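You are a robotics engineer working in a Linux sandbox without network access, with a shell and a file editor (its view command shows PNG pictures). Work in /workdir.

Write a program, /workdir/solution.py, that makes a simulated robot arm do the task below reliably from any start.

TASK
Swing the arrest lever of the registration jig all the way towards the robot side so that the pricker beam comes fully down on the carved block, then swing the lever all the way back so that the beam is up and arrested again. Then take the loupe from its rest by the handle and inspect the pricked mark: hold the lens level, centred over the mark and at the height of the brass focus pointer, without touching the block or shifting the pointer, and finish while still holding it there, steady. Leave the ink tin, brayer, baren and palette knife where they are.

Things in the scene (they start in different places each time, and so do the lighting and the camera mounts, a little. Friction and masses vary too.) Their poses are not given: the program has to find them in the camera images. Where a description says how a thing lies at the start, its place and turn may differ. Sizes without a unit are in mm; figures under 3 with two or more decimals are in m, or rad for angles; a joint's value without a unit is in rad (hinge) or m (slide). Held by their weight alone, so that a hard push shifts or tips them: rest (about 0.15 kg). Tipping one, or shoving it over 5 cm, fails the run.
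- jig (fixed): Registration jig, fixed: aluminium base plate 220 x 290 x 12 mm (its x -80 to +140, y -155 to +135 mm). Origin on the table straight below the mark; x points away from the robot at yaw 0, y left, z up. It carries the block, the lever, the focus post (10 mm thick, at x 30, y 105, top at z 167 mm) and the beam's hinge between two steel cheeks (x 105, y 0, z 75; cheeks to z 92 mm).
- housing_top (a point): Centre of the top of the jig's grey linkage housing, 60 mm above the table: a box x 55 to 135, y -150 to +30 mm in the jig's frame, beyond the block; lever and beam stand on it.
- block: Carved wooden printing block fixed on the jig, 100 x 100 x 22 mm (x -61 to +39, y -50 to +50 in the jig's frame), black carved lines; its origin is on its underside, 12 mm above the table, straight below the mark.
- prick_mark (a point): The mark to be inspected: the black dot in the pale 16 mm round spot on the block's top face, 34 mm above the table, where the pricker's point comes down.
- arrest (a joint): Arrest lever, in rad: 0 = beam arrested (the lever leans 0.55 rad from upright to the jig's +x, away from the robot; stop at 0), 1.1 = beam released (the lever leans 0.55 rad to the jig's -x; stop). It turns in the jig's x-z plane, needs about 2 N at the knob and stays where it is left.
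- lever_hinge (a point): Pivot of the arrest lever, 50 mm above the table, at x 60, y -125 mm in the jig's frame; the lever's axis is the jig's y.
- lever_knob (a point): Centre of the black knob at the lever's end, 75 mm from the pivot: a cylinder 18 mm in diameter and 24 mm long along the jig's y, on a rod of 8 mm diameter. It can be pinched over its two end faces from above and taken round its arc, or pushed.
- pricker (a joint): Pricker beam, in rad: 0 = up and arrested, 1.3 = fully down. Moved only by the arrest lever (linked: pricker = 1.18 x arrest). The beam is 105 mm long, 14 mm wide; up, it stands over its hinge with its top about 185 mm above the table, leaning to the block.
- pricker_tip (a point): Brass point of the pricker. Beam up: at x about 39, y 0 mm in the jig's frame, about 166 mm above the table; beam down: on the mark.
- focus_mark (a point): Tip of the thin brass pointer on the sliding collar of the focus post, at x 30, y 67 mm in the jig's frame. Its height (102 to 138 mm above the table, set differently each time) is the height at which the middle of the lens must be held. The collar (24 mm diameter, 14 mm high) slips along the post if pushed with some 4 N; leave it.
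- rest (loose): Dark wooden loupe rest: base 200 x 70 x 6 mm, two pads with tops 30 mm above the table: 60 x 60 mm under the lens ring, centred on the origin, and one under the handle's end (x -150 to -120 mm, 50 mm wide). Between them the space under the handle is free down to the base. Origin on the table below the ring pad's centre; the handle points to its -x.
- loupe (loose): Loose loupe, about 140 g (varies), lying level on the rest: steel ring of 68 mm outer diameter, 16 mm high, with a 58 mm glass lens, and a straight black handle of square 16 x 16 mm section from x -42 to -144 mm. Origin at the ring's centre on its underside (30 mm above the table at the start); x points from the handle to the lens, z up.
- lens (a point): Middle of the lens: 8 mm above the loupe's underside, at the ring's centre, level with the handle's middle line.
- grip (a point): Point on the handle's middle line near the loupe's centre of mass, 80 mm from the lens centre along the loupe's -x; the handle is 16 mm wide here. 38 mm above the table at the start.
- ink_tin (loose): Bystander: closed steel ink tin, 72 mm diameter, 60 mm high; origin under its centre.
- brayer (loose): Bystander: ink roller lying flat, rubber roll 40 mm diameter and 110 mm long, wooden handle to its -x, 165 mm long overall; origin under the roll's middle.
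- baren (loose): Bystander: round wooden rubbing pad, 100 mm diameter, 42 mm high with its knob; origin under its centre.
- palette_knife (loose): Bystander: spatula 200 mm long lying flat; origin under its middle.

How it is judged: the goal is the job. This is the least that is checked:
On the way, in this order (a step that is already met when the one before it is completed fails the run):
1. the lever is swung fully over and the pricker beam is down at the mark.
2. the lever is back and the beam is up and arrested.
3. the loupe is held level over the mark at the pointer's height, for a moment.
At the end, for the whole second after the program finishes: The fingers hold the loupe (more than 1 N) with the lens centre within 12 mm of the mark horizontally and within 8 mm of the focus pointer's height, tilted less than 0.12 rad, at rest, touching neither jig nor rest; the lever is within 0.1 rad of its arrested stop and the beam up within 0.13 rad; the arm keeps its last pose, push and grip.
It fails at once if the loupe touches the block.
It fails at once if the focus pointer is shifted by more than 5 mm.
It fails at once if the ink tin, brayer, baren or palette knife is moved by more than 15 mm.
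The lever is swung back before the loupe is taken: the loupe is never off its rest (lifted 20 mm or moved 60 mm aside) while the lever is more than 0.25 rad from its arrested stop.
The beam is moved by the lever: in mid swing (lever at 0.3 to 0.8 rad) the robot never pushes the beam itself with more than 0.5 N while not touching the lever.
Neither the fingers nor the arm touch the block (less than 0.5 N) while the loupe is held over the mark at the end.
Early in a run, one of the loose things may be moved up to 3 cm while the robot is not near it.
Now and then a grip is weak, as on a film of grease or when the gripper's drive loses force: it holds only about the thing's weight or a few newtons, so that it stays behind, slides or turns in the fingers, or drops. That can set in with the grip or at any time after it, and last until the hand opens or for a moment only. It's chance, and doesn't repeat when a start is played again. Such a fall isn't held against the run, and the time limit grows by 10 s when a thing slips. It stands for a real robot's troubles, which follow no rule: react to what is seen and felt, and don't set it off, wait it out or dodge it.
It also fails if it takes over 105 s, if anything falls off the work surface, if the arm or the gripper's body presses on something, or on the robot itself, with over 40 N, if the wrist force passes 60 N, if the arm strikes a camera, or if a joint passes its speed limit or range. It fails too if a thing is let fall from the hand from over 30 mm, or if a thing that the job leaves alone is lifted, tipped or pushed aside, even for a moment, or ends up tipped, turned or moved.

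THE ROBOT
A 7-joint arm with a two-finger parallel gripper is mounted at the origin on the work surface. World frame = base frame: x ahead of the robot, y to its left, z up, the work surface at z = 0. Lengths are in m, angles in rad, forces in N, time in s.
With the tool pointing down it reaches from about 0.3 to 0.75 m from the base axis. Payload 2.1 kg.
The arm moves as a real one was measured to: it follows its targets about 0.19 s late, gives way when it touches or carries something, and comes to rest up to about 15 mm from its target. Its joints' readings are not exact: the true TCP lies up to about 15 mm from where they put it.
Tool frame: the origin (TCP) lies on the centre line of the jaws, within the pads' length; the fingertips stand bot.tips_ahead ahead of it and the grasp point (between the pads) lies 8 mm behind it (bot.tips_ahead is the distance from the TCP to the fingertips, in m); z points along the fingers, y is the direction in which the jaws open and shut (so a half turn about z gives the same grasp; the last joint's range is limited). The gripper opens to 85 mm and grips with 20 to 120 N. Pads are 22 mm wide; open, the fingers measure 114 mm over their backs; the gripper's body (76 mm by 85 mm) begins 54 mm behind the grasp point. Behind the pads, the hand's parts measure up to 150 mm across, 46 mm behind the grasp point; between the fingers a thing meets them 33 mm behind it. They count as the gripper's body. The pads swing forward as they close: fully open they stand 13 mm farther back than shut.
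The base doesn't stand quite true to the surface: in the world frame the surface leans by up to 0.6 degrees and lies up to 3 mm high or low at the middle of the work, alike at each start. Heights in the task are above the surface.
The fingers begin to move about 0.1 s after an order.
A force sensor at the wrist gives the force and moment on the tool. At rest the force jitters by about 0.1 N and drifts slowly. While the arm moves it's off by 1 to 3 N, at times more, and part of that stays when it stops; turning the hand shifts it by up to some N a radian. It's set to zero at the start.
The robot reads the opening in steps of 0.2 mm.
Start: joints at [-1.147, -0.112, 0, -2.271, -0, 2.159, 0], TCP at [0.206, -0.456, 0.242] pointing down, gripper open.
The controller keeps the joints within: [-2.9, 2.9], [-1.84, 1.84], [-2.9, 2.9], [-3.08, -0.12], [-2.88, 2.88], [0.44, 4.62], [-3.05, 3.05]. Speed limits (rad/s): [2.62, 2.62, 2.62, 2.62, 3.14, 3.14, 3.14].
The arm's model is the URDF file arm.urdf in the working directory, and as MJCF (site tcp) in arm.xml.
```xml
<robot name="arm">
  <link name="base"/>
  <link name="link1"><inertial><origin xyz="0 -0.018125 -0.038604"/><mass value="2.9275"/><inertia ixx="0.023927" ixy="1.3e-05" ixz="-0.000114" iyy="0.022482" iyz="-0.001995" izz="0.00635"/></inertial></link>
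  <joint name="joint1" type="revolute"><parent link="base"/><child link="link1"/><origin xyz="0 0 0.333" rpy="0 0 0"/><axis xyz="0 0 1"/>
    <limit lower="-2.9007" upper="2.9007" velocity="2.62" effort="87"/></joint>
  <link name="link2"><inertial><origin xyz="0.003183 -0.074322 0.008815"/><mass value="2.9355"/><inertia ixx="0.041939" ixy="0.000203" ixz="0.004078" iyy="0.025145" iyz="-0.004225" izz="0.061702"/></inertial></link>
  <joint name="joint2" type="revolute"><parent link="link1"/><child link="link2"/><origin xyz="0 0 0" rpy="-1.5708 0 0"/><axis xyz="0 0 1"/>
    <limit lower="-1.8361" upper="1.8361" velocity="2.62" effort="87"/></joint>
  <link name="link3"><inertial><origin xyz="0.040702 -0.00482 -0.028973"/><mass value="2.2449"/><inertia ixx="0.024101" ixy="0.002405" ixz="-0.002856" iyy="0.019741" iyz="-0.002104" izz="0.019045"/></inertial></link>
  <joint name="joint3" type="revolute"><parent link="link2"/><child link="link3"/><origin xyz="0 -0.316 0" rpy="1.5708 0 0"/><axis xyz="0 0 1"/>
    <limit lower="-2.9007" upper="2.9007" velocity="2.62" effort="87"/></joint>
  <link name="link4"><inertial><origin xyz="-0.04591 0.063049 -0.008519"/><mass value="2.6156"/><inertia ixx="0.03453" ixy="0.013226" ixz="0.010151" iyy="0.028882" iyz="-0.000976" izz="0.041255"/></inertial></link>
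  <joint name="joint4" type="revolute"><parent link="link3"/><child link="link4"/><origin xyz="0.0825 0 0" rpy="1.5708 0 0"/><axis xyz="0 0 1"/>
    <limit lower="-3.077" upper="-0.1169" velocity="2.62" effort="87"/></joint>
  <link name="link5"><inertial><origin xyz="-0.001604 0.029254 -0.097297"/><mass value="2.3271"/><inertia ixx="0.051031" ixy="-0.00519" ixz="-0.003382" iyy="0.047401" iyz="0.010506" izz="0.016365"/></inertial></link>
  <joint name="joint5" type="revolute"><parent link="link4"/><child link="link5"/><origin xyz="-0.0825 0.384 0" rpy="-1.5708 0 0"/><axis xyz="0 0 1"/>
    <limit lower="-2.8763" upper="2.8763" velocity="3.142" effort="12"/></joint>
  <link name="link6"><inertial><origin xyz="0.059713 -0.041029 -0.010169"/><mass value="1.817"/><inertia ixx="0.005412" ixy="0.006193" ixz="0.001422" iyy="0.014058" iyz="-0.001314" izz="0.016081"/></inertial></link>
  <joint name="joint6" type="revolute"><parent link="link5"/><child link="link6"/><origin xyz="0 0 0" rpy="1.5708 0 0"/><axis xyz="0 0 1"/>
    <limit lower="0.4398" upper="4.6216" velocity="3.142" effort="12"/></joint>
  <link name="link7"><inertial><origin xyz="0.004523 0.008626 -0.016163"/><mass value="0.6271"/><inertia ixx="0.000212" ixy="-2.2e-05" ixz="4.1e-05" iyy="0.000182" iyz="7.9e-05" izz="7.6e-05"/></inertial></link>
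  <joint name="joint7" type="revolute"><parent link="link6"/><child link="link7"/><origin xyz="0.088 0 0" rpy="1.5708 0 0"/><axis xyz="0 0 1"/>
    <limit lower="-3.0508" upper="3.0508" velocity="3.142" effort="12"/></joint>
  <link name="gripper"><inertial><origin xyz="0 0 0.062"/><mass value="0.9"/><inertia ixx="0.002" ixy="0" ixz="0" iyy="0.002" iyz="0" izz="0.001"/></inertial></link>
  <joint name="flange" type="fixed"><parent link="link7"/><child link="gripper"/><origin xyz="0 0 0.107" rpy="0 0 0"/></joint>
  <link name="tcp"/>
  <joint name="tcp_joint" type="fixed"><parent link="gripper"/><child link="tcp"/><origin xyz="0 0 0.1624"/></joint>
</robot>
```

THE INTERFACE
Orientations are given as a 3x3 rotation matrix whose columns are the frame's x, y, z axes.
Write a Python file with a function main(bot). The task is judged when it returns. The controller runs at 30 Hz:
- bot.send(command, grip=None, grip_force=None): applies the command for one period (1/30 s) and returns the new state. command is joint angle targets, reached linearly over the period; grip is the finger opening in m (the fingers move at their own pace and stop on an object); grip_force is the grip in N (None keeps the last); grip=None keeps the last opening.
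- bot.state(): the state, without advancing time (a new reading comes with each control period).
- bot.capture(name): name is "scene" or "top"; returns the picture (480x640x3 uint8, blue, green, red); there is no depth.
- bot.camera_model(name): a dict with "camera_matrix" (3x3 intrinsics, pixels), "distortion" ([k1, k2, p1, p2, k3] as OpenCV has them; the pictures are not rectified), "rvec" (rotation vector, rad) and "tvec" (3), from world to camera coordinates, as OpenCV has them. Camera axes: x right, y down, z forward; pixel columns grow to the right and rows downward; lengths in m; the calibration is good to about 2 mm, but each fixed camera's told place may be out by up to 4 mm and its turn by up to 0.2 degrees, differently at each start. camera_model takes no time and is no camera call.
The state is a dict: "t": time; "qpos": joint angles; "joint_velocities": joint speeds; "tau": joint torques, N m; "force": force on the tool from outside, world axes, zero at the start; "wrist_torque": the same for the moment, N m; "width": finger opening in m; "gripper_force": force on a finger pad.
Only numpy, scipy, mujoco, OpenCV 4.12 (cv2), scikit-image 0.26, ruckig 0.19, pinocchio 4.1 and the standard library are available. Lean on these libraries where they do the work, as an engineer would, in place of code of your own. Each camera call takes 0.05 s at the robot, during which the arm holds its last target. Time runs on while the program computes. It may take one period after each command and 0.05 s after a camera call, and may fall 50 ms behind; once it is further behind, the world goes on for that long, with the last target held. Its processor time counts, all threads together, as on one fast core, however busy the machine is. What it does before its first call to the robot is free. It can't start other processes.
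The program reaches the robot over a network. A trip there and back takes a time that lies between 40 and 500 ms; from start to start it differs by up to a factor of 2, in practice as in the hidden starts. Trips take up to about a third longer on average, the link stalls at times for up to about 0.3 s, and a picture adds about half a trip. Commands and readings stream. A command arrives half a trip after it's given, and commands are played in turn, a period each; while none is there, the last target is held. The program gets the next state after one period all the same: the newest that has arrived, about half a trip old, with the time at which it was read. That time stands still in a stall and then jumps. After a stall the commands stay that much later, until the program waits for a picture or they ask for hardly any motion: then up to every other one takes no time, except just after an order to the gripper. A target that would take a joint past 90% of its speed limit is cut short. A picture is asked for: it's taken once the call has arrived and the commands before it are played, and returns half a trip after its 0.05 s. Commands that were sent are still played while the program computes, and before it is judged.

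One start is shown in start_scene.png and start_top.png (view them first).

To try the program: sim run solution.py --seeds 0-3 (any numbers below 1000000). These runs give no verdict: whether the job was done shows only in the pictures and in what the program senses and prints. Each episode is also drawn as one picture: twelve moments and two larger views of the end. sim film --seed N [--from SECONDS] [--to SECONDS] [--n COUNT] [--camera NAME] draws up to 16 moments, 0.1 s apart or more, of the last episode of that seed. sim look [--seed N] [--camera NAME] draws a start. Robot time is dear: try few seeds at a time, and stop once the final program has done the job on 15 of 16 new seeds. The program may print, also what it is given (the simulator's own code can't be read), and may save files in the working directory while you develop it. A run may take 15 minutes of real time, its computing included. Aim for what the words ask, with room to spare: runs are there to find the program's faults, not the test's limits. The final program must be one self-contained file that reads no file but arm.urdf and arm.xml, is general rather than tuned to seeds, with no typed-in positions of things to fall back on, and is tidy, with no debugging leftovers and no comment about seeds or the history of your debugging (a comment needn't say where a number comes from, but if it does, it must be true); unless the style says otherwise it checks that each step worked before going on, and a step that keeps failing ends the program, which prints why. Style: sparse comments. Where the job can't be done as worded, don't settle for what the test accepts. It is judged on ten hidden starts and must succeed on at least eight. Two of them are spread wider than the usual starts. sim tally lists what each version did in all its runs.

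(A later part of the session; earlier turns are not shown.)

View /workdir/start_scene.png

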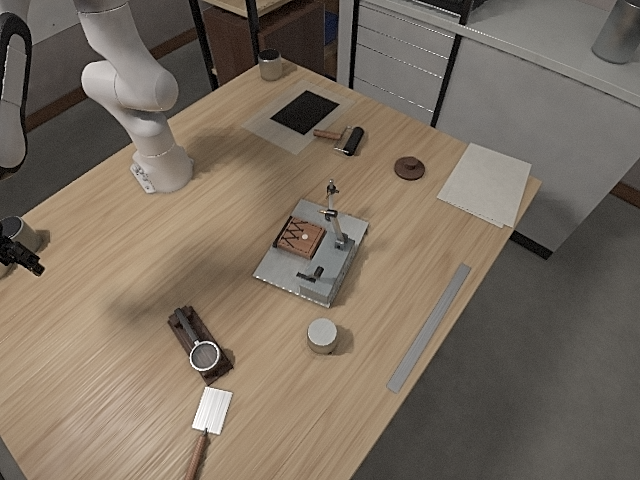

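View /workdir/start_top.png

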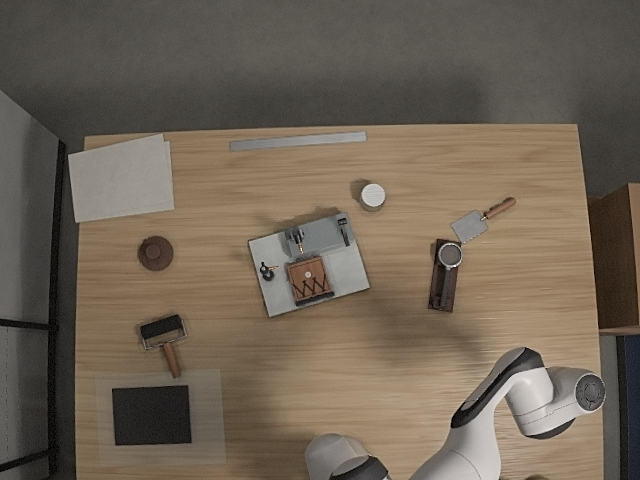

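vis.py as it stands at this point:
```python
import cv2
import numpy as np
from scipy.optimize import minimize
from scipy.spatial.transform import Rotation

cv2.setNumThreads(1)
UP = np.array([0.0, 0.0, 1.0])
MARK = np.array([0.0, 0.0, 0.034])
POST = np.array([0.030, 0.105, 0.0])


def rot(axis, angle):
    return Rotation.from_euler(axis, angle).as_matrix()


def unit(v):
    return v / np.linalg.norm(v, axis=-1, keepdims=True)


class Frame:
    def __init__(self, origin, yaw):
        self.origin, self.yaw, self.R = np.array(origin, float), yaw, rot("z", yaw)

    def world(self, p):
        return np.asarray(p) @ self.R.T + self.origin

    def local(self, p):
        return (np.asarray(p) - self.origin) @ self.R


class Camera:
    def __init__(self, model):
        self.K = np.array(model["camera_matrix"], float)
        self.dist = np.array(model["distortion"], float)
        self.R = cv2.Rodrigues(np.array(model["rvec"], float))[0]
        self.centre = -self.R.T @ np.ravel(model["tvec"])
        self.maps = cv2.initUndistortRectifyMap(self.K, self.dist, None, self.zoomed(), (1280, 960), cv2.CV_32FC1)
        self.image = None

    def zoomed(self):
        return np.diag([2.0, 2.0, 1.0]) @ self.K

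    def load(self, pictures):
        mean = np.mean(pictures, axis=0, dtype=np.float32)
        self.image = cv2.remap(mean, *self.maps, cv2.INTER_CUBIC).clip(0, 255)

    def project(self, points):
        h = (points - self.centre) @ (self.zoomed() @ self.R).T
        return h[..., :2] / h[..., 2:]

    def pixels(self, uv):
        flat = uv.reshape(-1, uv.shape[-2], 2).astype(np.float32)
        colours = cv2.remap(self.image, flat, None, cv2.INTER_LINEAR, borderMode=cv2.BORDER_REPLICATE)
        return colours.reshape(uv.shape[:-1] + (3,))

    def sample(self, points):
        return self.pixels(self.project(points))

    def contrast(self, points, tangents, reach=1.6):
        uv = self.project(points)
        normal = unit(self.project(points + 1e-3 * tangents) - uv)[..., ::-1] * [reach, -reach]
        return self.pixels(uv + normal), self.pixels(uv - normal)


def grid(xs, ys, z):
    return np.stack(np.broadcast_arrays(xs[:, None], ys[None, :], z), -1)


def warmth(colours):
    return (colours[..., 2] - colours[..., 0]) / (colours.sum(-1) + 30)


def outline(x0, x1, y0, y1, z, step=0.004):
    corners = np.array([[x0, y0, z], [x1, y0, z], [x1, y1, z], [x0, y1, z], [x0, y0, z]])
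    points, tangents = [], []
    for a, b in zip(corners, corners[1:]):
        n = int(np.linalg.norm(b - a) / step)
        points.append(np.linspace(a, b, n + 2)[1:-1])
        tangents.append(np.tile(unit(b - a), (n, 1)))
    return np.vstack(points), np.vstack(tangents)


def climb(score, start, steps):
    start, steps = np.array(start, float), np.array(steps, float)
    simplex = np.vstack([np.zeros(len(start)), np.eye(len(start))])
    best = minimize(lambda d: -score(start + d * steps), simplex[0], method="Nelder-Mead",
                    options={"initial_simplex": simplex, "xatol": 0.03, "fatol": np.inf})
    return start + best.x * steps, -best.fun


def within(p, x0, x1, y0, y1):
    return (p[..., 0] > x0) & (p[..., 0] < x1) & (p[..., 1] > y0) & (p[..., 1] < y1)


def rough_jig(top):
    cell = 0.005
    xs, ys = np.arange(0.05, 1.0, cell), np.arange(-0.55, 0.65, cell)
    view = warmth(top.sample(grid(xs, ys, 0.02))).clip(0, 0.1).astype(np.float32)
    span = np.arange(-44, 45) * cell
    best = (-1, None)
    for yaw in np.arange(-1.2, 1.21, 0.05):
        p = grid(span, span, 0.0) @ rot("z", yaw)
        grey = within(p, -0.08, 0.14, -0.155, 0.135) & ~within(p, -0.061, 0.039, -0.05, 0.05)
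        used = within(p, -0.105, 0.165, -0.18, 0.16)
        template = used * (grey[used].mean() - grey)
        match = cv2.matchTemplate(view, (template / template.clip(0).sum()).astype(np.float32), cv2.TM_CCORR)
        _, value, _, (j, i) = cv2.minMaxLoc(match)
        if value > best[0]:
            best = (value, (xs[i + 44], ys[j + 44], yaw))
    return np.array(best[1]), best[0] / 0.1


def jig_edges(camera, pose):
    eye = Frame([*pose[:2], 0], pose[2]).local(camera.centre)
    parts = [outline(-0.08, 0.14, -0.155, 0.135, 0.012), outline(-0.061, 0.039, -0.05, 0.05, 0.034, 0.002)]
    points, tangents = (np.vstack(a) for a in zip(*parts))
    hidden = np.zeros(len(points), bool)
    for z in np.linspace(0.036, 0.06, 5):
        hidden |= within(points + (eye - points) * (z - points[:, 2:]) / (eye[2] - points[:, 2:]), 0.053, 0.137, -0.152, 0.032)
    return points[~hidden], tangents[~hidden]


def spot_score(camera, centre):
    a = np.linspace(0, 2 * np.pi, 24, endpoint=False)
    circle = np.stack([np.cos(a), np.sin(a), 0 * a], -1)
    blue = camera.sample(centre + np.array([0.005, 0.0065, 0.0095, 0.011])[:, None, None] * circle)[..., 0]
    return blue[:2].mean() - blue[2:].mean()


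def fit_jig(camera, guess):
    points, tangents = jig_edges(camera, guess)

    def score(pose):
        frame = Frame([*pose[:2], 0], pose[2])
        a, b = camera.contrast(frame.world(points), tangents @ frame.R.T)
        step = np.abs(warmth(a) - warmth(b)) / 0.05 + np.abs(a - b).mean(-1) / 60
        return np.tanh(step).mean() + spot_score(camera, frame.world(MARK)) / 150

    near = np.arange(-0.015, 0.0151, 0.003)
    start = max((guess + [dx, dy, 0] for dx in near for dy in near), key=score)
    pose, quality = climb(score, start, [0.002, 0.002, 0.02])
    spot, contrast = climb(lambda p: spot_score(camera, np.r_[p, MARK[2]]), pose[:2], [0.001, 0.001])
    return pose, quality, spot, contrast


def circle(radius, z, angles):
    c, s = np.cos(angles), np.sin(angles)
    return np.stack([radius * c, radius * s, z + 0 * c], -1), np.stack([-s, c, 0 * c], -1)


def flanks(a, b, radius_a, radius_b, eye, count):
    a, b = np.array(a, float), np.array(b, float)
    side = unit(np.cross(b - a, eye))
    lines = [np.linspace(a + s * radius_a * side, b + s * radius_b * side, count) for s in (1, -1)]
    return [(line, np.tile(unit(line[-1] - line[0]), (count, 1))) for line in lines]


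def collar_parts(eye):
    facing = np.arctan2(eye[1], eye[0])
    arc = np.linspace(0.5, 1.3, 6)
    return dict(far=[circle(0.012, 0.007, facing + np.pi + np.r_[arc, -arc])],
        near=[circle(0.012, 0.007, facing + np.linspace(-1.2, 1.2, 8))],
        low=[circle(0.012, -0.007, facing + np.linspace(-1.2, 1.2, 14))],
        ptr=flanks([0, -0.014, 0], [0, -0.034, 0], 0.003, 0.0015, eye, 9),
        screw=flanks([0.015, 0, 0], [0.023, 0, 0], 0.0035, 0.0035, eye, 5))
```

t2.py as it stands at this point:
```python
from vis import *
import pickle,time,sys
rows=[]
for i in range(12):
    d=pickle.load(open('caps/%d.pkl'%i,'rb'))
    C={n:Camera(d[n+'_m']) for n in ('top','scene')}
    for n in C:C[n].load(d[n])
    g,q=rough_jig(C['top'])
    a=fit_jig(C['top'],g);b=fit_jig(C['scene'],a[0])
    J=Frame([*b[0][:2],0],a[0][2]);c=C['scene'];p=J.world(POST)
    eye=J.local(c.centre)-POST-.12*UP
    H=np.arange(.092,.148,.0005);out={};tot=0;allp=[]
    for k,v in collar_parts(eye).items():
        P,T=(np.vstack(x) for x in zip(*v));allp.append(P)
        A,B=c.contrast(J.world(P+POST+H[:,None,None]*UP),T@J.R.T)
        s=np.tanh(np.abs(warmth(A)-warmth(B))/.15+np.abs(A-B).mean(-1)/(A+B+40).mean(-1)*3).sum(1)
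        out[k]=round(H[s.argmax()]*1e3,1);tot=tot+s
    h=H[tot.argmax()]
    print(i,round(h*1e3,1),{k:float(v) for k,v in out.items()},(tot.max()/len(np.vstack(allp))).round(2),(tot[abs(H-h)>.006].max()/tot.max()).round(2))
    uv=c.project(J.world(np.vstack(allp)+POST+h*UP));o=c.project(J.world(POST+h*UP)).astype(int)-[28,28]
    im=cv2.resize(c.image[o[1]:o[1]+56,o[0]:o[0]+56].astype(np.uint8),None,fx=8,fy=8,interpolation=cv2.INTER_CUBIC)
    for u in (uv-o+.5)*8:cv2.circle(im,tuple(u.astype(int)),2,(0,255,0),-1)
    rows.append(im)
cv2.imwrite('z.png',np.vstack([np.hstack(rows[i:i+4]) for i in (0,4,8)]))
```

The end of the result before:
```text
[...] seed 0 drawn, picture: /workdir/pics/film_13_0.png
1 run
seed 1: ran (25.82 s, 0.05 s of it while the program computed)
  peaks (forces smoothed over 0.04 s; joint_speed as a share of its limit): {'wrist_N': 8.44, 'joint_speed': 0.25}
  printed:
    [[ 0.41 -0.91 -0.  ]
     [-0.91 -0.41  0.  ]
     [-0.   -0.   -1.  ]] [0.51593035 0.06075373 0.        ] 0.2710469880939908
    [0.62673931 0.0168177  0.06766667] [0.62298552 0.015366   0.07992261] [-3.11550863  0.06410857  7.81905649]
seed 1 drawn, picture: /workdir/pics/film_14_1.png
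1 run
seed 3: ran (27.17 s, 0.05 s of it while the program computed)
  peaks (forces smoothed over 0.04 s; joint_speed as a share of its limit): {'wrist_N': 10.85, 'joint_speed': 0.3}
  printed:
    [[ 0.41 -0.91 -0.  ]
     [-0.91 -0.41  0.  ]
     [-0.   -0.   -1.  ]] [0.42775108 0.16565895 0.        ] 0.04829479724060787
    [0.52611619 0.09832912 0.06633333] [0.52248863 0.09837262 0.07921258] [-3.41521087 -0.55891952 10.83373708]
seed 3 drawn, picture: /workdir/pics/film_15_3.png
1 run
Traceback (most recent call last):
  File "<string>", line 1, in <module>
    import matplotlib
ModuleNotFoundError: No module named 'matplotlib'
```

```bash
cd /workdir; cat > t3.py <<'E'
from vis import *
import pickle
np.set_printoptions(linewidth=200,suppress=True,precision=1)
rows=[]
for i in range(3):
    L,shots,M,o,yaw=pickle.load(open('e1/%d.pkl'%i,'rb'))
    if i==0:
      for r in L[::8]:print('%.2f'%r[0],r[1:4]*1e3,(r[4:7]-r[1:4])*1e3,r[7:10],(r[17:24]-r[10:17])*1e3)
    c=Camera(M['scene']);row=[]
    for (p,R),ims in shots:
        c.load([ims['scene']]);o=c.project(p).astype(int)-[80,110]
        im=cv2.resize(c.image[o[1]:o[1]+160,o[0]:o[0]+160].astype(np.uint8),None,fx=4,fy=4,interpolation=cv2.INTER_CUBIC)
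        P=np.array([[x,y,z] for x in(-.011,.011) for y in (-.0075,.0075) for z in (.011,-.0265)])
        for u in (c.project(P@R.T+p)-o+.5)*4:cv2.circle(im,tuple(u.astype(int)),2,(0,255,0),-1)
        row.append(im)
    rows.append(np.vstack(row))
cv2.imwrite('z.png',np.hstack(rows))
E
python t3.py
```

View /workdir/z.png

View /workdir/pics/film_14_1.png

```text
0.62 [ 205.5 -455.5  241.9] [-0. -0.  0.] [ 0.1 -0.2  0.2] [-0.  0. -0.  0. -0. -0. -0.]
0.88 [ 208.4 -449.8  241.3] [-2.9 -5.7  0.6] [ 0.1  0.  -0. ] [ -4.6  11.   -5.3  14.   -0.8  -3.  -18.7]
1.15 [ 221.7 -423.5  238.5] [-16.3 -31.4   2.7] [ 0.1 -0.2 -0.2] [ -28.7   60.   -28.7   73.8   -6.1  -15.5 -105.9]
1.41 [ 247.7 -372.1  233.1] [-35.9 -72.6   2.6] [-0.3  0.2 -0.5] [ -75.   143.4  -65.2  162.1  -24.4  -33.6 -240.8]
1.68 [ 283.6 -301.   225.6] [ -49.1 -104.6    4.8] [-0.5 -0.6 -0.2] [-129.1  188.   -97.6  203.7  -62.1  -48.9 -354.4]
1.96 [ 323.5 -222.2  217.3] [ -52.7 -116.6    8.4] [ 1.1 -1.3 -0.2] [-182.2  154.2 -112.1  165.3  -85.4  -51.6 -428.2]
2.22 [ 360.2 -149.4  209.6] [ -51.3 -111.7    9.2] [-0.1 -1.1 -0.1] [-215.6   69.3  -95.9   85.2  -73.   -56.3 -455.2]
2.49 [387.7 -95.1 203.9] [-41.5 -84.6   7.4] [ 0.6 -0.3 -0.9] [-202.8  -17.2  -35.9    9.8  -25.1  -58.3 -383.9]
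2.76 [402.6 -65.6 200.8] [-29.2 -51.    6.2] [ 2.7  0.7 -1.1] [-173.3  -55.4   36.8  -21.    14.9  -51.2 -258.7]
3.00 [406.4 -58.1 200. ] [-18.4 -19.    2.2] [ 1.6 -1.6 -0.3] [-150.5  -51.9  101.6  -26.6   45.8  -32.8 -140.5]
3.27 [406.5 -58.  200. ] [-10.    1.3  -1.3] [ 2.2 -0.5  0.1] [-118.9  -28.1  119.   -16.7   58.   -20.9  -62.1]
3.56 [406.5 -58.  200. ] [-8.4  1.6 -1.9] [ 1.5 -1.  -0.3] [-89.4 -16.1  88.5 -11.2  45.9 -19.5 -42.6]
3.83 [406.5 -58.  200. ] [-8.4  1.5 -1.8] [ 1.4 -1.1 -0.5] [-70.9 -14.   69.1 -11.   38.1 -19.3 -36.1]
4.08 [406.5 -58.  200. ] [-8.4  1.8 -1.7] [ 1.5 -1.  -0.5] [-57.5 -13.   56.2 -10.9  32.7 -19.2 -31.4]
4.36 [406.5 -58.  200. ] [-8.4  1.8 -1.8] [ 1.7 -0.8 -0.5] [-46.3 -12.2  44.9 -10.9  28.1 -19.  -27.9]
4.62 [406.5 -58.  200. ] [-8.4  1.9 -1.8] [ 1.5 -1.1 -0.5] [-38.9 -11.8  37.4 -10.9  25.1 -19.  -25.5]
4.88 [406.5 -58.  185.3] [-8.4  1.9 12.9] [ 1.5 -0.9 -0.4] [-33.7 -38.4  32.    6.8  23.4 -63.4 -24.1]
5.16 [406.5 -58.  143.9] [-6.6  1.7 52. ] [ 0.9 -1.5 -0.2] [ -29.3 -119.2   27.4   46.3   22.5 -181.1  -23.2]
5.40 [406.5 -58.  113.2] [-3.9  1.1 59. ] [ 1.4 -0.7 -0.8] [ -27.3 -145.7   25.9   42.5   22.1 -198.9  -22.6]
5.68 [406.5 -58.  110. ] [-5.2  1.3 15.9] [ 2.1 -1.  -0.4] [-24.5 -47.4  23.7   7.8  20.  -73.1 -21.6]
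5.96 [406.5 -58.  110. ] [-5.2  1.3 -2.8] [ 2.  -1.2 -1. ] [-22.3   5.9  21.4   4.6  19.4 -24.1 -21.5]
6.22 [406.5 -58.  110. ] [-4.7  1.4 -2.8] [ 1.9 -1.1 -0.7] [-20.7   6.4  20.1   4.6  19.1 -22.2 -21. ]
6.49 [406.5 -58.  110. ] [-4.7  1.4 -2.8] [ 2.1 -0.9 -0.6] [-19.8   6.4  19.2   4.6  18.9 -22.1 -20.8]
6.76 [406.5 -58.  110. ] [-4.7  1.4 -2.8] [ 2.  -0.9 -0.3] [-19.    6.4  18.4   4.7  18.7 -22.1 -20.7]
7.02 [406.5 -58.  110. ] [-4.7  1.4 -2.8] [ 1.9 -0.9 -0.5] [-18.6   6.4  18.    4.6  18.6 -22.1 -20.6]
7.88 [409.4 -55.2 111.7] [-7.6 -1.4 -4.6] [ 2.  -1.3 -0.4] [-21.8   4.3  13.3  -4.   17.6 -15.6 -27.7]
8.15 [433.5 -31.6 126. ] [-31.5 -24.2 -18.8] [ 1.6 -1.1 -0.4] [-53.9 -18.  -14.2 -79.7  13.5  38.  -83.5]
8.43 [479.2  12.9 153.1] [-61.3 -56.9 -36.1] [ 1.6 -2.  -0.2] [ -88.4  -79.9  -45.6 -215.5   15.5  136.8 -150.1]
8.69 [526.3  58.9 181.1] [-72.8 -66.4 -39.1] [ 1.4 -1.7 -0.4] [-102.4 -143.1  -27.8 -301.3   24.7  173.6 -154. ]
8.96 [553.7  85.6 197.4] [-52.6 -43.  -24.2] [ 1.9 -1.7  0. ] [ -80.8 -132.2    7.5 -245.1   25.6  132.8  -97.3]
9.22 [558.2  89.9 200. ] [-20.6 -11.4  -7.3] [ 1.9 -1.3 -0.4] [ -49.2  -61.3   29.9 -106.2   16.4   61.7  -37.5]
9.45 [558.2  89.9 194.2] [-5.8  2.   2.7] [ 2.1 -0.6  0. ] [-41.8 -25.6  42.7 -30.   12.7  16.  -15.5]
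9.75 [558.2  89.9 172. ] [-3.4  0.7 23. ] [ 1.8 -1.7 -0.1] [-36.3 -45.8  34.7   1.5  12.  -40.2 -14.3]
10.03 [558.2  89.9 139.7] [-5.8  0.  45.7] [ 1.4 -0.2 -1. ] [ -31.   -79.9   29.3   24.8   11.8 -114.5  -14.2]
10.28 [558.2  89.9 112.2] [-5.1  0.1 47.2] [ 1.8 -1.2 -0.2] [ -26.8  -82.7   25.1   28.1   11.3 -129.8  -13.8]
10.54 [558.2  89.9 100.6] [-5.2  0.  25.4] [ 2.5 -1.3 -0.2] [-23.6 -47.7  21.8  14.2  10.3 -84.2 -13.1]
10.80 [558.2  89.9 100. ] [-5.   0.1  4.2] [ 1.5 -1.5 -0.7] [-21.4  -7.8  19.6   7.8   9.3 -39.7 -12.4]
11.06 [558.2  89.9 100. ] [-4.5  0.1 -1.2] [ 2.1 -1.3 -0.6] [-20.1   3.3  18.4   7.6   8.6 -28.3 -11.9]
11.32 [558.2  89.9 100. ] [-4.3  0.  -1.1] [ 1.6 -1.1 -0.8] [-19.2   3.3  17.6   7.6   8.  -27.5 -11.5]
11.62 [558.2  89.9 100. ] [-4.3 -0.  -1.1] [ 1.6 -1.  -0.9] [-18.4   3.3  16.7   7.6   7.6 -27.5 -11.2]
11.88 [558.2  89.9 100. ] [-4.3 -0.1 -1.1] [ 1.7 -1.1 -0.7] [-18.    3.3  16.4   7.6   7.3 -27.5 -11. ]
12.14 [558.2  89.9 100. ] [-4.3 -0.1 -1.1] [ 1.9 -1.  -0.9] [-17.7   3.3  16.1   7.6   7.1 -27.5 -10.9]
12.41 [558.2  89.9  97.7] [-4.3 -0.1  1.2] [ 1.6 -1.  -0.9] [-17.5  -1.2  15.9   8.3   7.  -32.6 -10.8]
12.68 [558.2  89.9  95. ] [-4.1 -0.1  3.9] [ 1.9 -1.  -0.8] [-17.4  -6.3  15.7   8.9   6.9 -37.7 -10.7]
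12.95 [558.2  89.9  92.3] [-4.1 -0.2  4.9] [ 1.8 -1.4 -0.3] [-17.3  -8.5  15.6   8.6   6.8 -39.1 -10.7]
13.21 [558.2  89.9  89.7] [-4.2 -0.2  4.6] [ 2.  -1.2 -0.2] [-17.2  -8.1  15.5   8.5   6.7 -38.8 -10.6]
13.48 [558.2  89.9  87. ] [-4.1 -0.2  4.5] [ 1.2 -0.7 -0.3] [-17.1  -7.9  15.4   8.5   6.7 -38.7 -10.6]
13.75 [558.2  89.9  84.3] [-4.1 -0.2  4.5] [ 1.9 -1.1 -0.3] [-17.   -8.1  15.4   8.4   6.6 -38.7 -10.6]
14.03 [558.2  89.9  81.7] [-4.1 -0.1  4.5] [ 1.6 -0.9 -0.3] [-17.   -8.1  15.3   8.3   6.6 -38.7 -10.6]
14.29 [558.2  89.9  79. ] [-4.1 -0.1  4.6] [ 1.8 -0.7 -0.3] [-17.   -8.3  15.3   8.3   6.6 -38.8 -10.5]
14.55 [558.2  89.9  76.3] [-4.1 -0.1  4.7] [ 1.7 -1.2 -0.3] [-16.9  -8.5  15.3   8.2   6.6 -38.9 -10.5]
14.82 [558.2  89.9  73.7] [-4.  -0.1  6. ] [ 0.2 -1.3  3.7] [-16.9 -11.3  15.2   8.3   6.6 -41.6 -10.5]
15.08 [558.2  89.9  71. ] [-4.  -0.1  8.7] [ 0.2 -1.1  4.1] [-16.9 -16.8  15.2   8.4   6.6 -47.2 -10.5]
15.35 [558.2  89.9  69.3] [-4.  -0.1 10.3] [-0.3 -1.7  5.9] [-16.9 -20.2  15.2   8.2   6.6 -50.2 -10.5]
15.62 [558.2  89.9  69.3] [-4.  -0.1 10.2] [-0.8 -1.8  7.3] [-16.9 -20.2  15.2   8.    6.6 -49.8 -10.5]
15.86 [558.2  89.9  69.3] [-4.  -0.1 10.2] [-0.9 -1.7  7.2] [-16.9 -20.2  15.2   8.    6.6 -49.8 -10.5]
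16.15 [558.2  89.9  69.3] [-4.  -0.1 10.2] [-0.9 -1.7  7.1] [-16.9 -20.2  15.2   8.    6.6 -49.8 -10.5]
17.07 [558.2  89.9  74. ] [-4.  -0.1  5.6] [-1.  -1.3  7. ] [-16.9 -10.7  15.2   7.7   6.5 -39.9 -10.5]
17.33 [558.2  89.9 118.5] [ -4.   -0.1 -39. ] [-0.9 -1.6  7. ] [-16.9  75.2  15.2  -3.7   6.5  57.4 -10.5]
17.61 [558.2  89.9 178.7] [ -0.7   0.5 -91.7] [ 1.8 -0.2 -2.1] [-16.6 161.1  15.2 -41.3   6.5 191.8 -10.5]
17.87 [558.2  89.9 200. ] [  4.6   1.4 -58. ] [ 2.6 -0.6 -0.4] [-16.4  99.4  15.2 -29.7   6.5 128.1 -10.5]
18.15 [558.2  89.9 200. ] [ 2.4  1.  -4.7] [ 1.5 -1.1  0.8] [-16.4   6.7  15.2  -6.8   6.5  23.9 -10.5]
18.40 [558.2  89.9 200. ] [ 0.9  0.7 -2. ] [ 2.1 -1.4 -0.4] [-16.4   0.7  15.2  -6.8   6.5  15.1 -10.5]
18.68 [558.2  89.9 200. ] [ 0.8  0.7 -2.1] [ 2.  -1.4 -0.1] [-16.4   0.7  15.2  -6.8   6.5  14.7 -10.5]
18.93 [558.3  89.9 200. ] [ 0.7  0.7 -2.1] [ 2.  -1.5 -0.3] [-16.4   0.5  15.2  -7.    6.5  14.7 -10.5]
19.21 [560.2  89.9 200. ] [-1.2  0.7 -2.1] [ 1.9 -1.5 -0.4] [-16.   -4.8  15.4 -14.1   6.5  16.5  -9.9]
19.47 [560.2  89.9 200. ] [-1.2  0.5 -2.2] [ 1.7 -1.4 -0.2] [-15.9  -4.5  15.1 -14.1   6.5  16.5  -9.9]
19.75 [560.2  89.9 200. ] [-1.2  0.5 -2.4] [ 2.  -1.3 -0.3] [-15.9  -4.3  14.9 -14.1   6.5  16.5  -9.9]
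19.99 [562.2  89.9 200. ] [-3.2  0.5 -2.4] [ 2.3 -1.1 -0.1] [-15.5  -9.8  15.1 -21.5   6.5  18.5  -9.4]
20.27 [562.2  89.9 200. ] [-3.3  0.4 -2.5] [ 2.1 -1.1 -0.3] [-15.4  -9.5  14.9 -21.5   6.5  18.5  -9.4]
20.52 [562.2  89.9 200. ] [-3.4  0.2 -3. ] [ 2.4 -1.3 -0.2] [-15.4  -8.7  14.6 -21.5   6.5  18.5  -9.4]
20.81 [562.2  90.9 200. ] [-3.4 -0.8 -3. ] [ 2.1 -1.3 -0.4] [-16.4  -9.1  13.9 -22.1   6.6  18.6 -11.2]
21.07 [562.2  91.9 200. ] [-3.4 -1.7 -3. ] [ 2.5 -1.3 -0.5] [-17.8  -9.5  13.5 -22.7   6.7  18.8 -13. ]
21.34 [562.2  91.9 200. ] [-3.6 -0.5 -3. ] [ 1.9 -1.  -0. ] [-15.9  -9.5  13.8 -22.7   6.7  18.8 -12.9]
21.59 [562.2  91.9 200. ] [-3.6 -0.4 -3. ] [ 2.  -1.  -0.2] [-15.8  -9.5  14.  -22.7   6.6  18.8 -12.9]
21.87 [562.2  91.9 198. ] [-3.6 -0.4 -1. ] [ 2.2 -0.7  0.1] [-15.9 -12.1  14.1 -20.6   6.6  14.1 -12.9]
22.12 [562.2  91.9 198. ] [-3.8 -0.4 -2. ] [ 2.1 -1.  -0.2] [-16.  -10.4  14.2 -20.6   6.6  14.1 -12.9]
22.42 [562.2  91.9 198. ] [-4.1 -0.4 -3. ] [ 1.9 -0.8 -0.1] [-16.1  -8.6  14.3 -20.6   6.6  14.1 -12.9]
22.68 [562.2  91.9 196.1] [-4.1 -0.4 -1.1] [ 1.9 -1.2 -0.4] [-16.1 -11.1  14.4 -18.6   6.6   9.5 -12.9]
22.93 [562.2  91.9 196. ] [-4.1 -0.4 -1.2] [ 1.8 -0.5 -0.3] [-16.1 -10.9  14.4 -18.5   6.6   9.4 -12.9]
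23.22 [562.2  91.9 196. ] [-4.4 -0.5 -2.6] [ 1.7 -0.8 -0.4] [-16.2  -8.4  14.4 -18.5   6.6   9.4 -12.9]
23.48 [561.4  91.9 196. ] [-3.6 -0.5 -2.7] [ 1.9 -1.  -0.3] [-16.3  -5.9  14.3 -15.4   6.6   8.5 -13.1]
23.74 [558.2  91.9 196. ] [-0.5 -0.5 -2.7] [ 1.8 -1.  -0.3] [-17.    2.7  14.1  -3.8   6.6   5.5 -14. ]
24.02 [558.2  91.9 196. ] [-0.5 -0.1 -2.7] [ 1.6 -0.8 -0.7] [-16.4   2.7  14.2  -3.8   6.6   5.5 -14. ]
24.06 [558.2  91.9 196. ] [-0.5 -0.  -2.7] [ 1.8 -1.1 -0.7] [-16.4   2.7  14.3  -3.8   6.6   5.5 -14. ]
```

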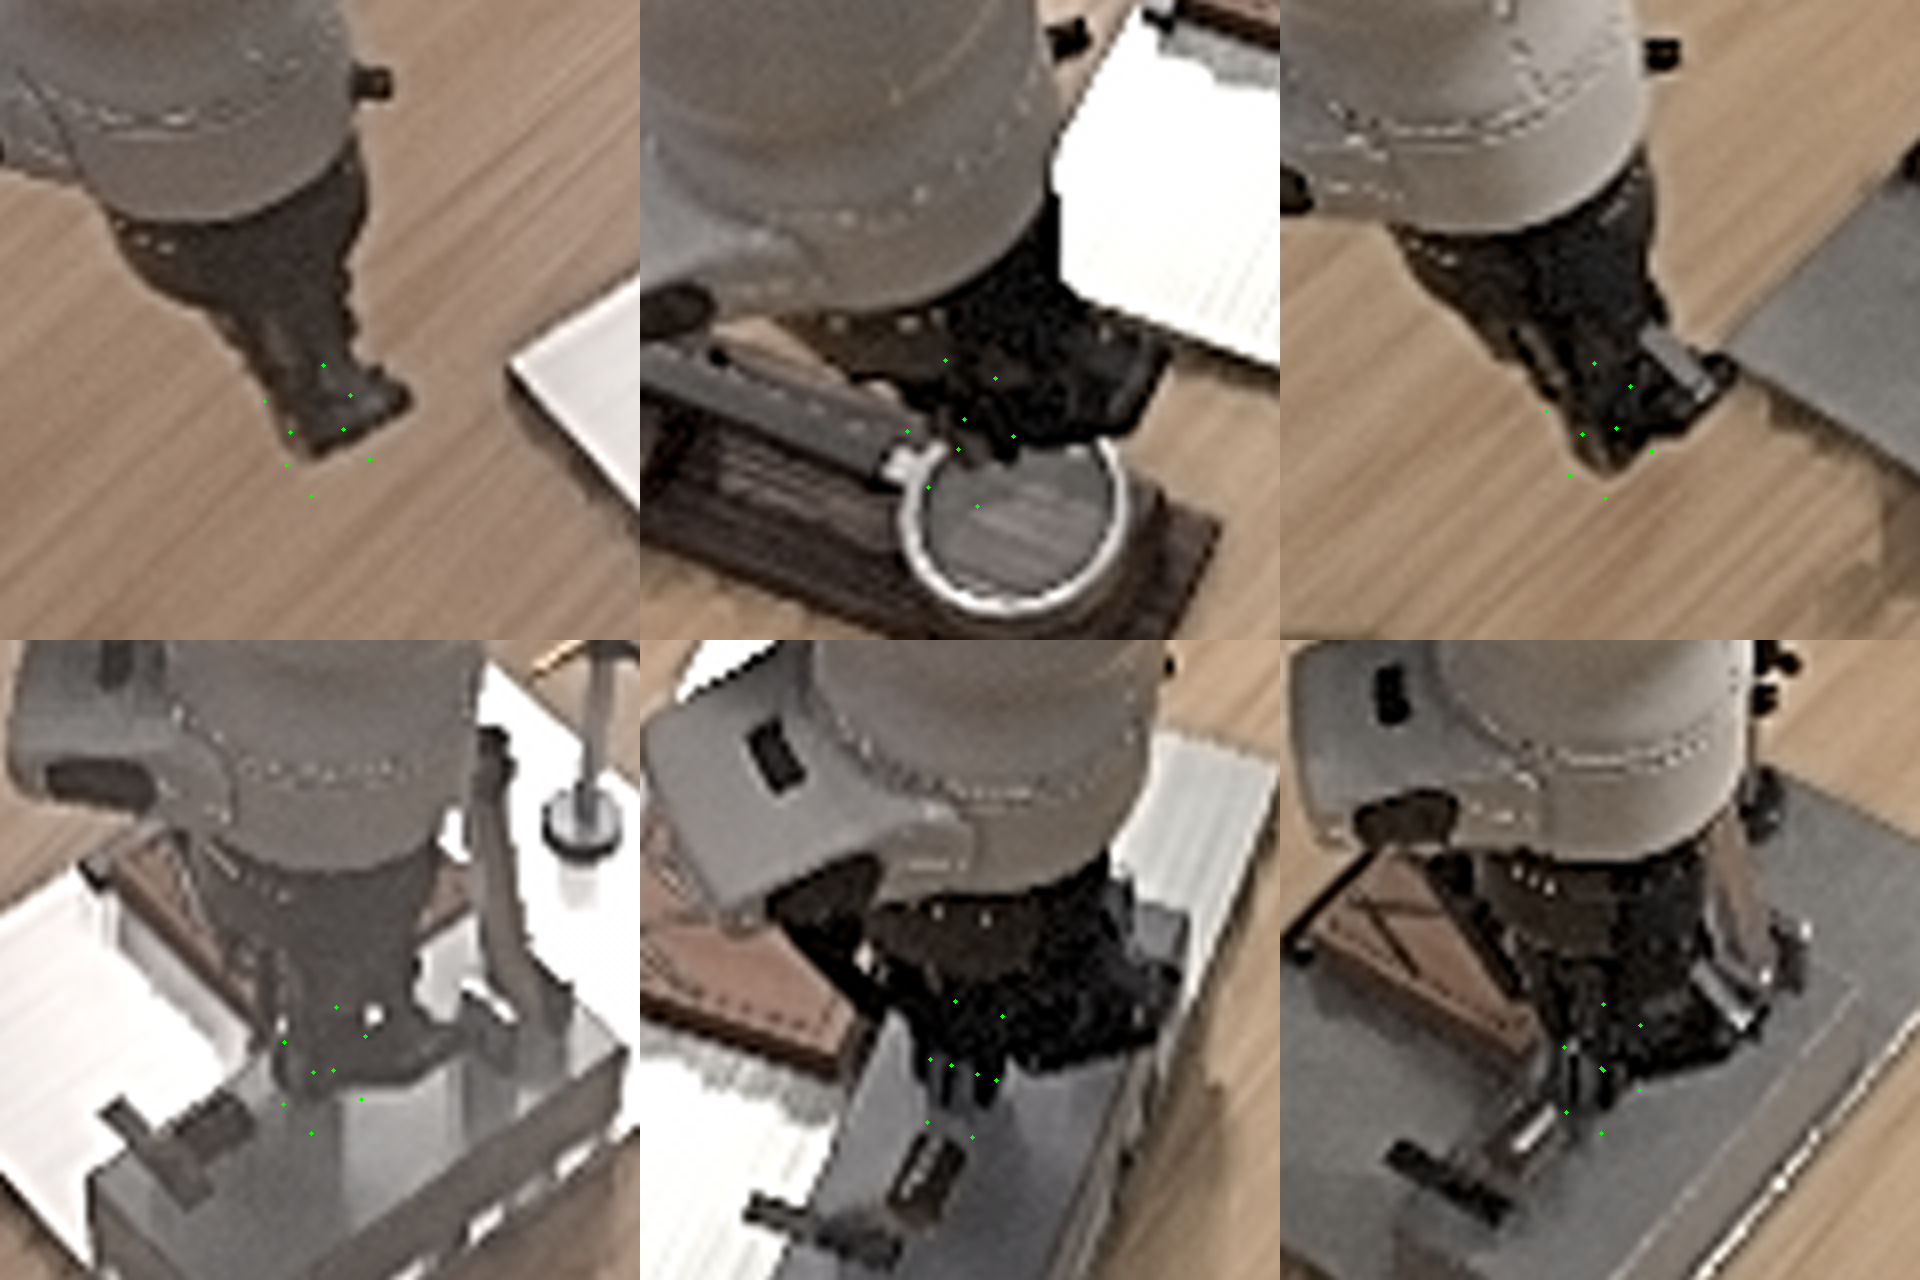

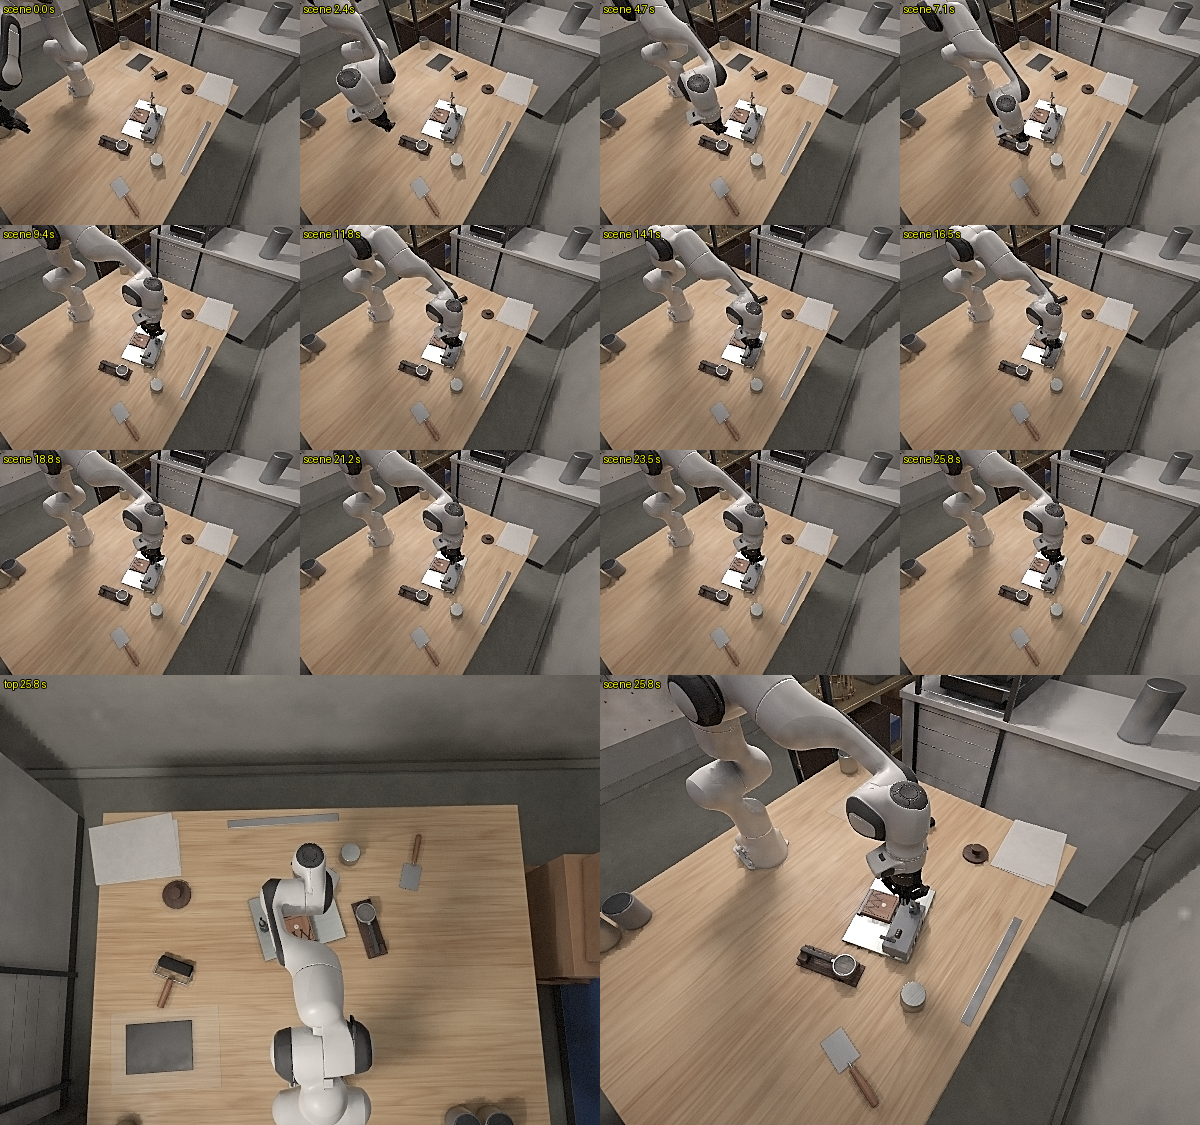

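```bash
cd /workdir; python - <<'E'
s=open('vis.py').read()
s=s[:s.index('def collar_parts')]
s=s.replace("    spot, contrast = climb(lambda p: spot_score(camera, np.r_[p, MARK[2]]), pose[:2], [0.001, 0.001])\n    return pose, quality, spot, contrast","    return pose, quality")
s+='''def relative_step(a, b):
    return 6 * (a - b).mean(-1) / (a + b + 40).mean(-1)


def pointer_height(scene, jig):
    eye = jig.local(scene.centre) - POST - 0.12 * UP
    facing = np.arctan2(eye[1], eye[0])
    heights = np.arange(0.096, 0.1441, 0.0005)

    def across(*curves):
        points, tangents = (np.vstack(c) for c in zip(*curves))
        return scene.contrast(jig.world(points + POST + heights[:, None, None] * UP), tangents @ jig.R.T)

    arc = np.linspace(0.5, 1.3, 6)
    out, collar = across(circle(0.0115, 0.007, facing + np.pi + np.r_[arc, -arc]))
    terms = [(warmth(out) - warmth(collar)) / 0.15 + relative_step(out, collar).clip(0) / 2]
    side, face = across(circle(0.012, 0.007, facing + np.linspace(-1.2, 1.2, 8)))
    terms.append(relative_step(face, side) / 2)
    out, collar = across(circle(0.0115, -0.007, facing + np.linspace(-1.2, 1.2, 14)))
    terms.append(relative_step(out, collar) / 2)
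    out, screw = across(*flanks([0.014, 0, 0], [0.022, 0, 0], 0.0035, 0.0035, eye, 6))
    terms.append(relative_step(out, screw) / 2)
    out, brass = across(*flanks([0, -0.014, 0], [0, -0.034, 0], 0.003, 0.0015, eye, 9))
    terms.append(np.abs(warmth(out) - warmth(brass)) / 0.15 + np.abs(relative_step(out, brass)) / 2)
    score = np.tanh(np.hstack(terms)).mean(1)
    h=heights[score.argmax()]
    return h, score.max(), score[abs(heights-h)>.006].max()


AROUND = np.linspace(0, 2 * np.pi, 48, endpoint=False)
RING_BANDS = np.stack([circle(r, 0.008, AROUND)[0] for r in (0.0265, 0.0315, 0.0365)])


def ring_votes(camera, centres, R=np.eye(3)):
    inner, ring, outer = np.moveaxis(camera.sample(centres[..., None, None, :] + RING_BANDS @ R.T)[..., 0], -2, 0)
    return (np.tanh(3 * (ring - inner) / (ring + 20)) + np.tanh(3 * (ring - outer) / (ring + 20))) / 2


def handle_score(camera, centre, yaws):
    strips = grid(np.linspace(-0.14, -0.05, 16), np.array([-0.014, -0.004, 0.004, 0.014]), 0.008)
    turns = Rotation.from_euler("z", np.atleast_1d(yaws)).as_matrix()
    colours = camera.sample(centre + np.einsum("nij,abj->nabi", turns, strips))
    warm, grey = warmth(colours), colours.mean(-1)
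    step = (warm[..., [0, 3]] - warm[..., [1, 2]]) / 0.08 + ((grey[..., [0, 3]] - grey[..., [1, 2]]) / 80).clip(0)
    return (np.tanh(step) * (grey[..., [1, 2]] < 110)).mean((1, 2))


def find_loupe(top, scene):
    cell = 0.002
    xs, ys = np.arange(0.15, 0.9, cell), np.arange(-0.7, 0.45, cell)
    points = grid(xs, ys, 0.035)
    view = np.log(top.sample(points)[..., 0] + 20)
    span = np.arange(-20, 21) * cell
    radius = np.hypot(span[:, None], span)
    inner, ring, outer = (cv2.filter2D(view, -1, band / band.sum()) for band in
                          (np.abs(radius - r) < 0.002 for r in (0.026, 0.0315, 0.037)))
    ridge = np.minimum(ring - inner, ring - outer)
    found = []
    yaws = np.arange(-np.pi, np.pi, 0.04)
    for i, j in peak_local_max(ridge, min_distance=6, num_peaks=6):
        ray = (points[i, j] - top.centre) / (points[i, j, 2] - top.centre[2])
        centres = points[i, j] + np.arange(-0.03, 0.03, 0.002)[:, None] * ray - 0.008 * UP
        start = centres[ring_votes(scene, centres).mean(-1).argmax()]
        centre, ring = climb(lambda c: (ring_votes(top, c) + ring_votes(scene, c)).mean() / 2, start, [0.002] * 3)
        handle = (handle_score(top, centre, yaws) + handle_score(scene, centre, yaws)) / 2
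        found.append((min(ring, handle.max()), ring, handle.max(), centre, yaws[handle.argmax()]))
    return sorted(found, key=lambda f: -f[0])
'''
s=s.replace("from scipy.spatial.transform import Rotation","from scipy.spatial.transform import Rotation\nfrom skimage.feature import peak_local_max")
s=s.replace("lines = [np.linspace(a + s * radius_a * side, b + s * radius_b * side, count) for s in (1, -1)]","lines = [np.linspace(a + s * radius_a * side, b + s * radius_b * side, count)[::s] for s in (1, -1)]")
s=s.replace("[reach, -reach]","[-reach, reach]")
open('vis.py','w').write(s)
E
cat > t2.py <<'E'
from vis import *
import pickle,time,sys
rows=[]
for i in range(12):
    d=pickle.load(open('caps/%d.pkl'%i,'rb'))
    C={n:Camera(d[n+'_m']) for n in ('top','scene')}
    for n in C:C[n].load(d[n][:2])
    g,q=rough_jig(C['top'])
    a=fit_jig(C['top'],g)[0];b=fit_jig(C['scene'],a)[0]
    C['top'].centre[:2]+=(b-a)[:2]/2;C['scene'].centre[:2]-=(b-a)[:2]/2
    J=Frame([*(a+b)[:2]/2,0],a[2])
    t=time.time();f=find_loupe(C['top'],C['scene'])
    print(i,np.round(pointer_height(C['scene'],J),4),np.round(f[0][1:3],2),f[0][3].round(4),f[0][4].round(2),f[1][0].round(2),round(time.time()-t,2))
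    L=Frame(f[0][3],f[0][4])
    for c in C.values():
        im=c.sample(L.world(grid(np.arange(.06,-.17,-.0005),np.arange(.04,-.04,-.0005),.008))).astype(np.uint8)
        im[::6,[64,96]]=(0,255,0);cv2.circle(im,(80,120),63,(0,0,255));rows.append(im)
cv2.imwrite('z.png',np.vstack([np.hstack(rows[:12]),np.hstack(rows[12:])]))
E
python t2.py
```

View /workdir/z.png

```text
0 [0.1305 0.4836 0.3242] [0.81 0.68] [ 0.4734 -0.408   0.0329] 0.18 0.14 0.12
1 [0.113  0.5744 0.2467] [0.88 0.65] [ 0.5558 -0.1715  0.0357] 0.22 0.17 0.15
2 [0.122  0.6567 0.3537] [0.84 0.75] [ 0.6067 -0.212   0.0355] 0.06 0.2 0.15
3 [0.1055 0.4919 0.3376] [0.75 0.77] [ 0.4802 -0.2204  0.0365] 0.42 0.19 0.14
4 [0.125  0.5101 0.2728] [0.82 0.66] [ 0.536  -0.2982  0.0306] 0.58 0.19 0.12
5 [0.105  0.6515 0.4153] [0.82 0.73] [ 0.5254 -0.3232  0.0292] -0.7 0.19 0.12
6 [0.1385 0.4706 0.1706] [0.74 0.51] [ 0.5274 -0.1756  0.0375] 0.22 0.15 0.13
7 [0.1265 0.5217 0.2668] [0.75 0.76] [ 0.5198 -0.323   0.0365] 0.06 0.16 0.15
8 [0.1335 0.4696 0.1702] [0.9  0.73] [ 0.4829 -0.4048  0.0358] -0.66 0.17 0.15
9 [0.125  0.4532 0.2309] [0.89 0.82] [ 0.6307 -0.3423  0.0303] -0.9 0.18 0.14
10 [0.1225 0.4196 0.2733] [0.8 0.6] [ 0.4494 -0.3758  0.0337] -0.54 0.15 0.14
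11 [0.1355 0.4117 0.3192] [0.79 0.6 ] [ 0.6088 -0.3415  0.0368] -0.54 0.2 0.15
```

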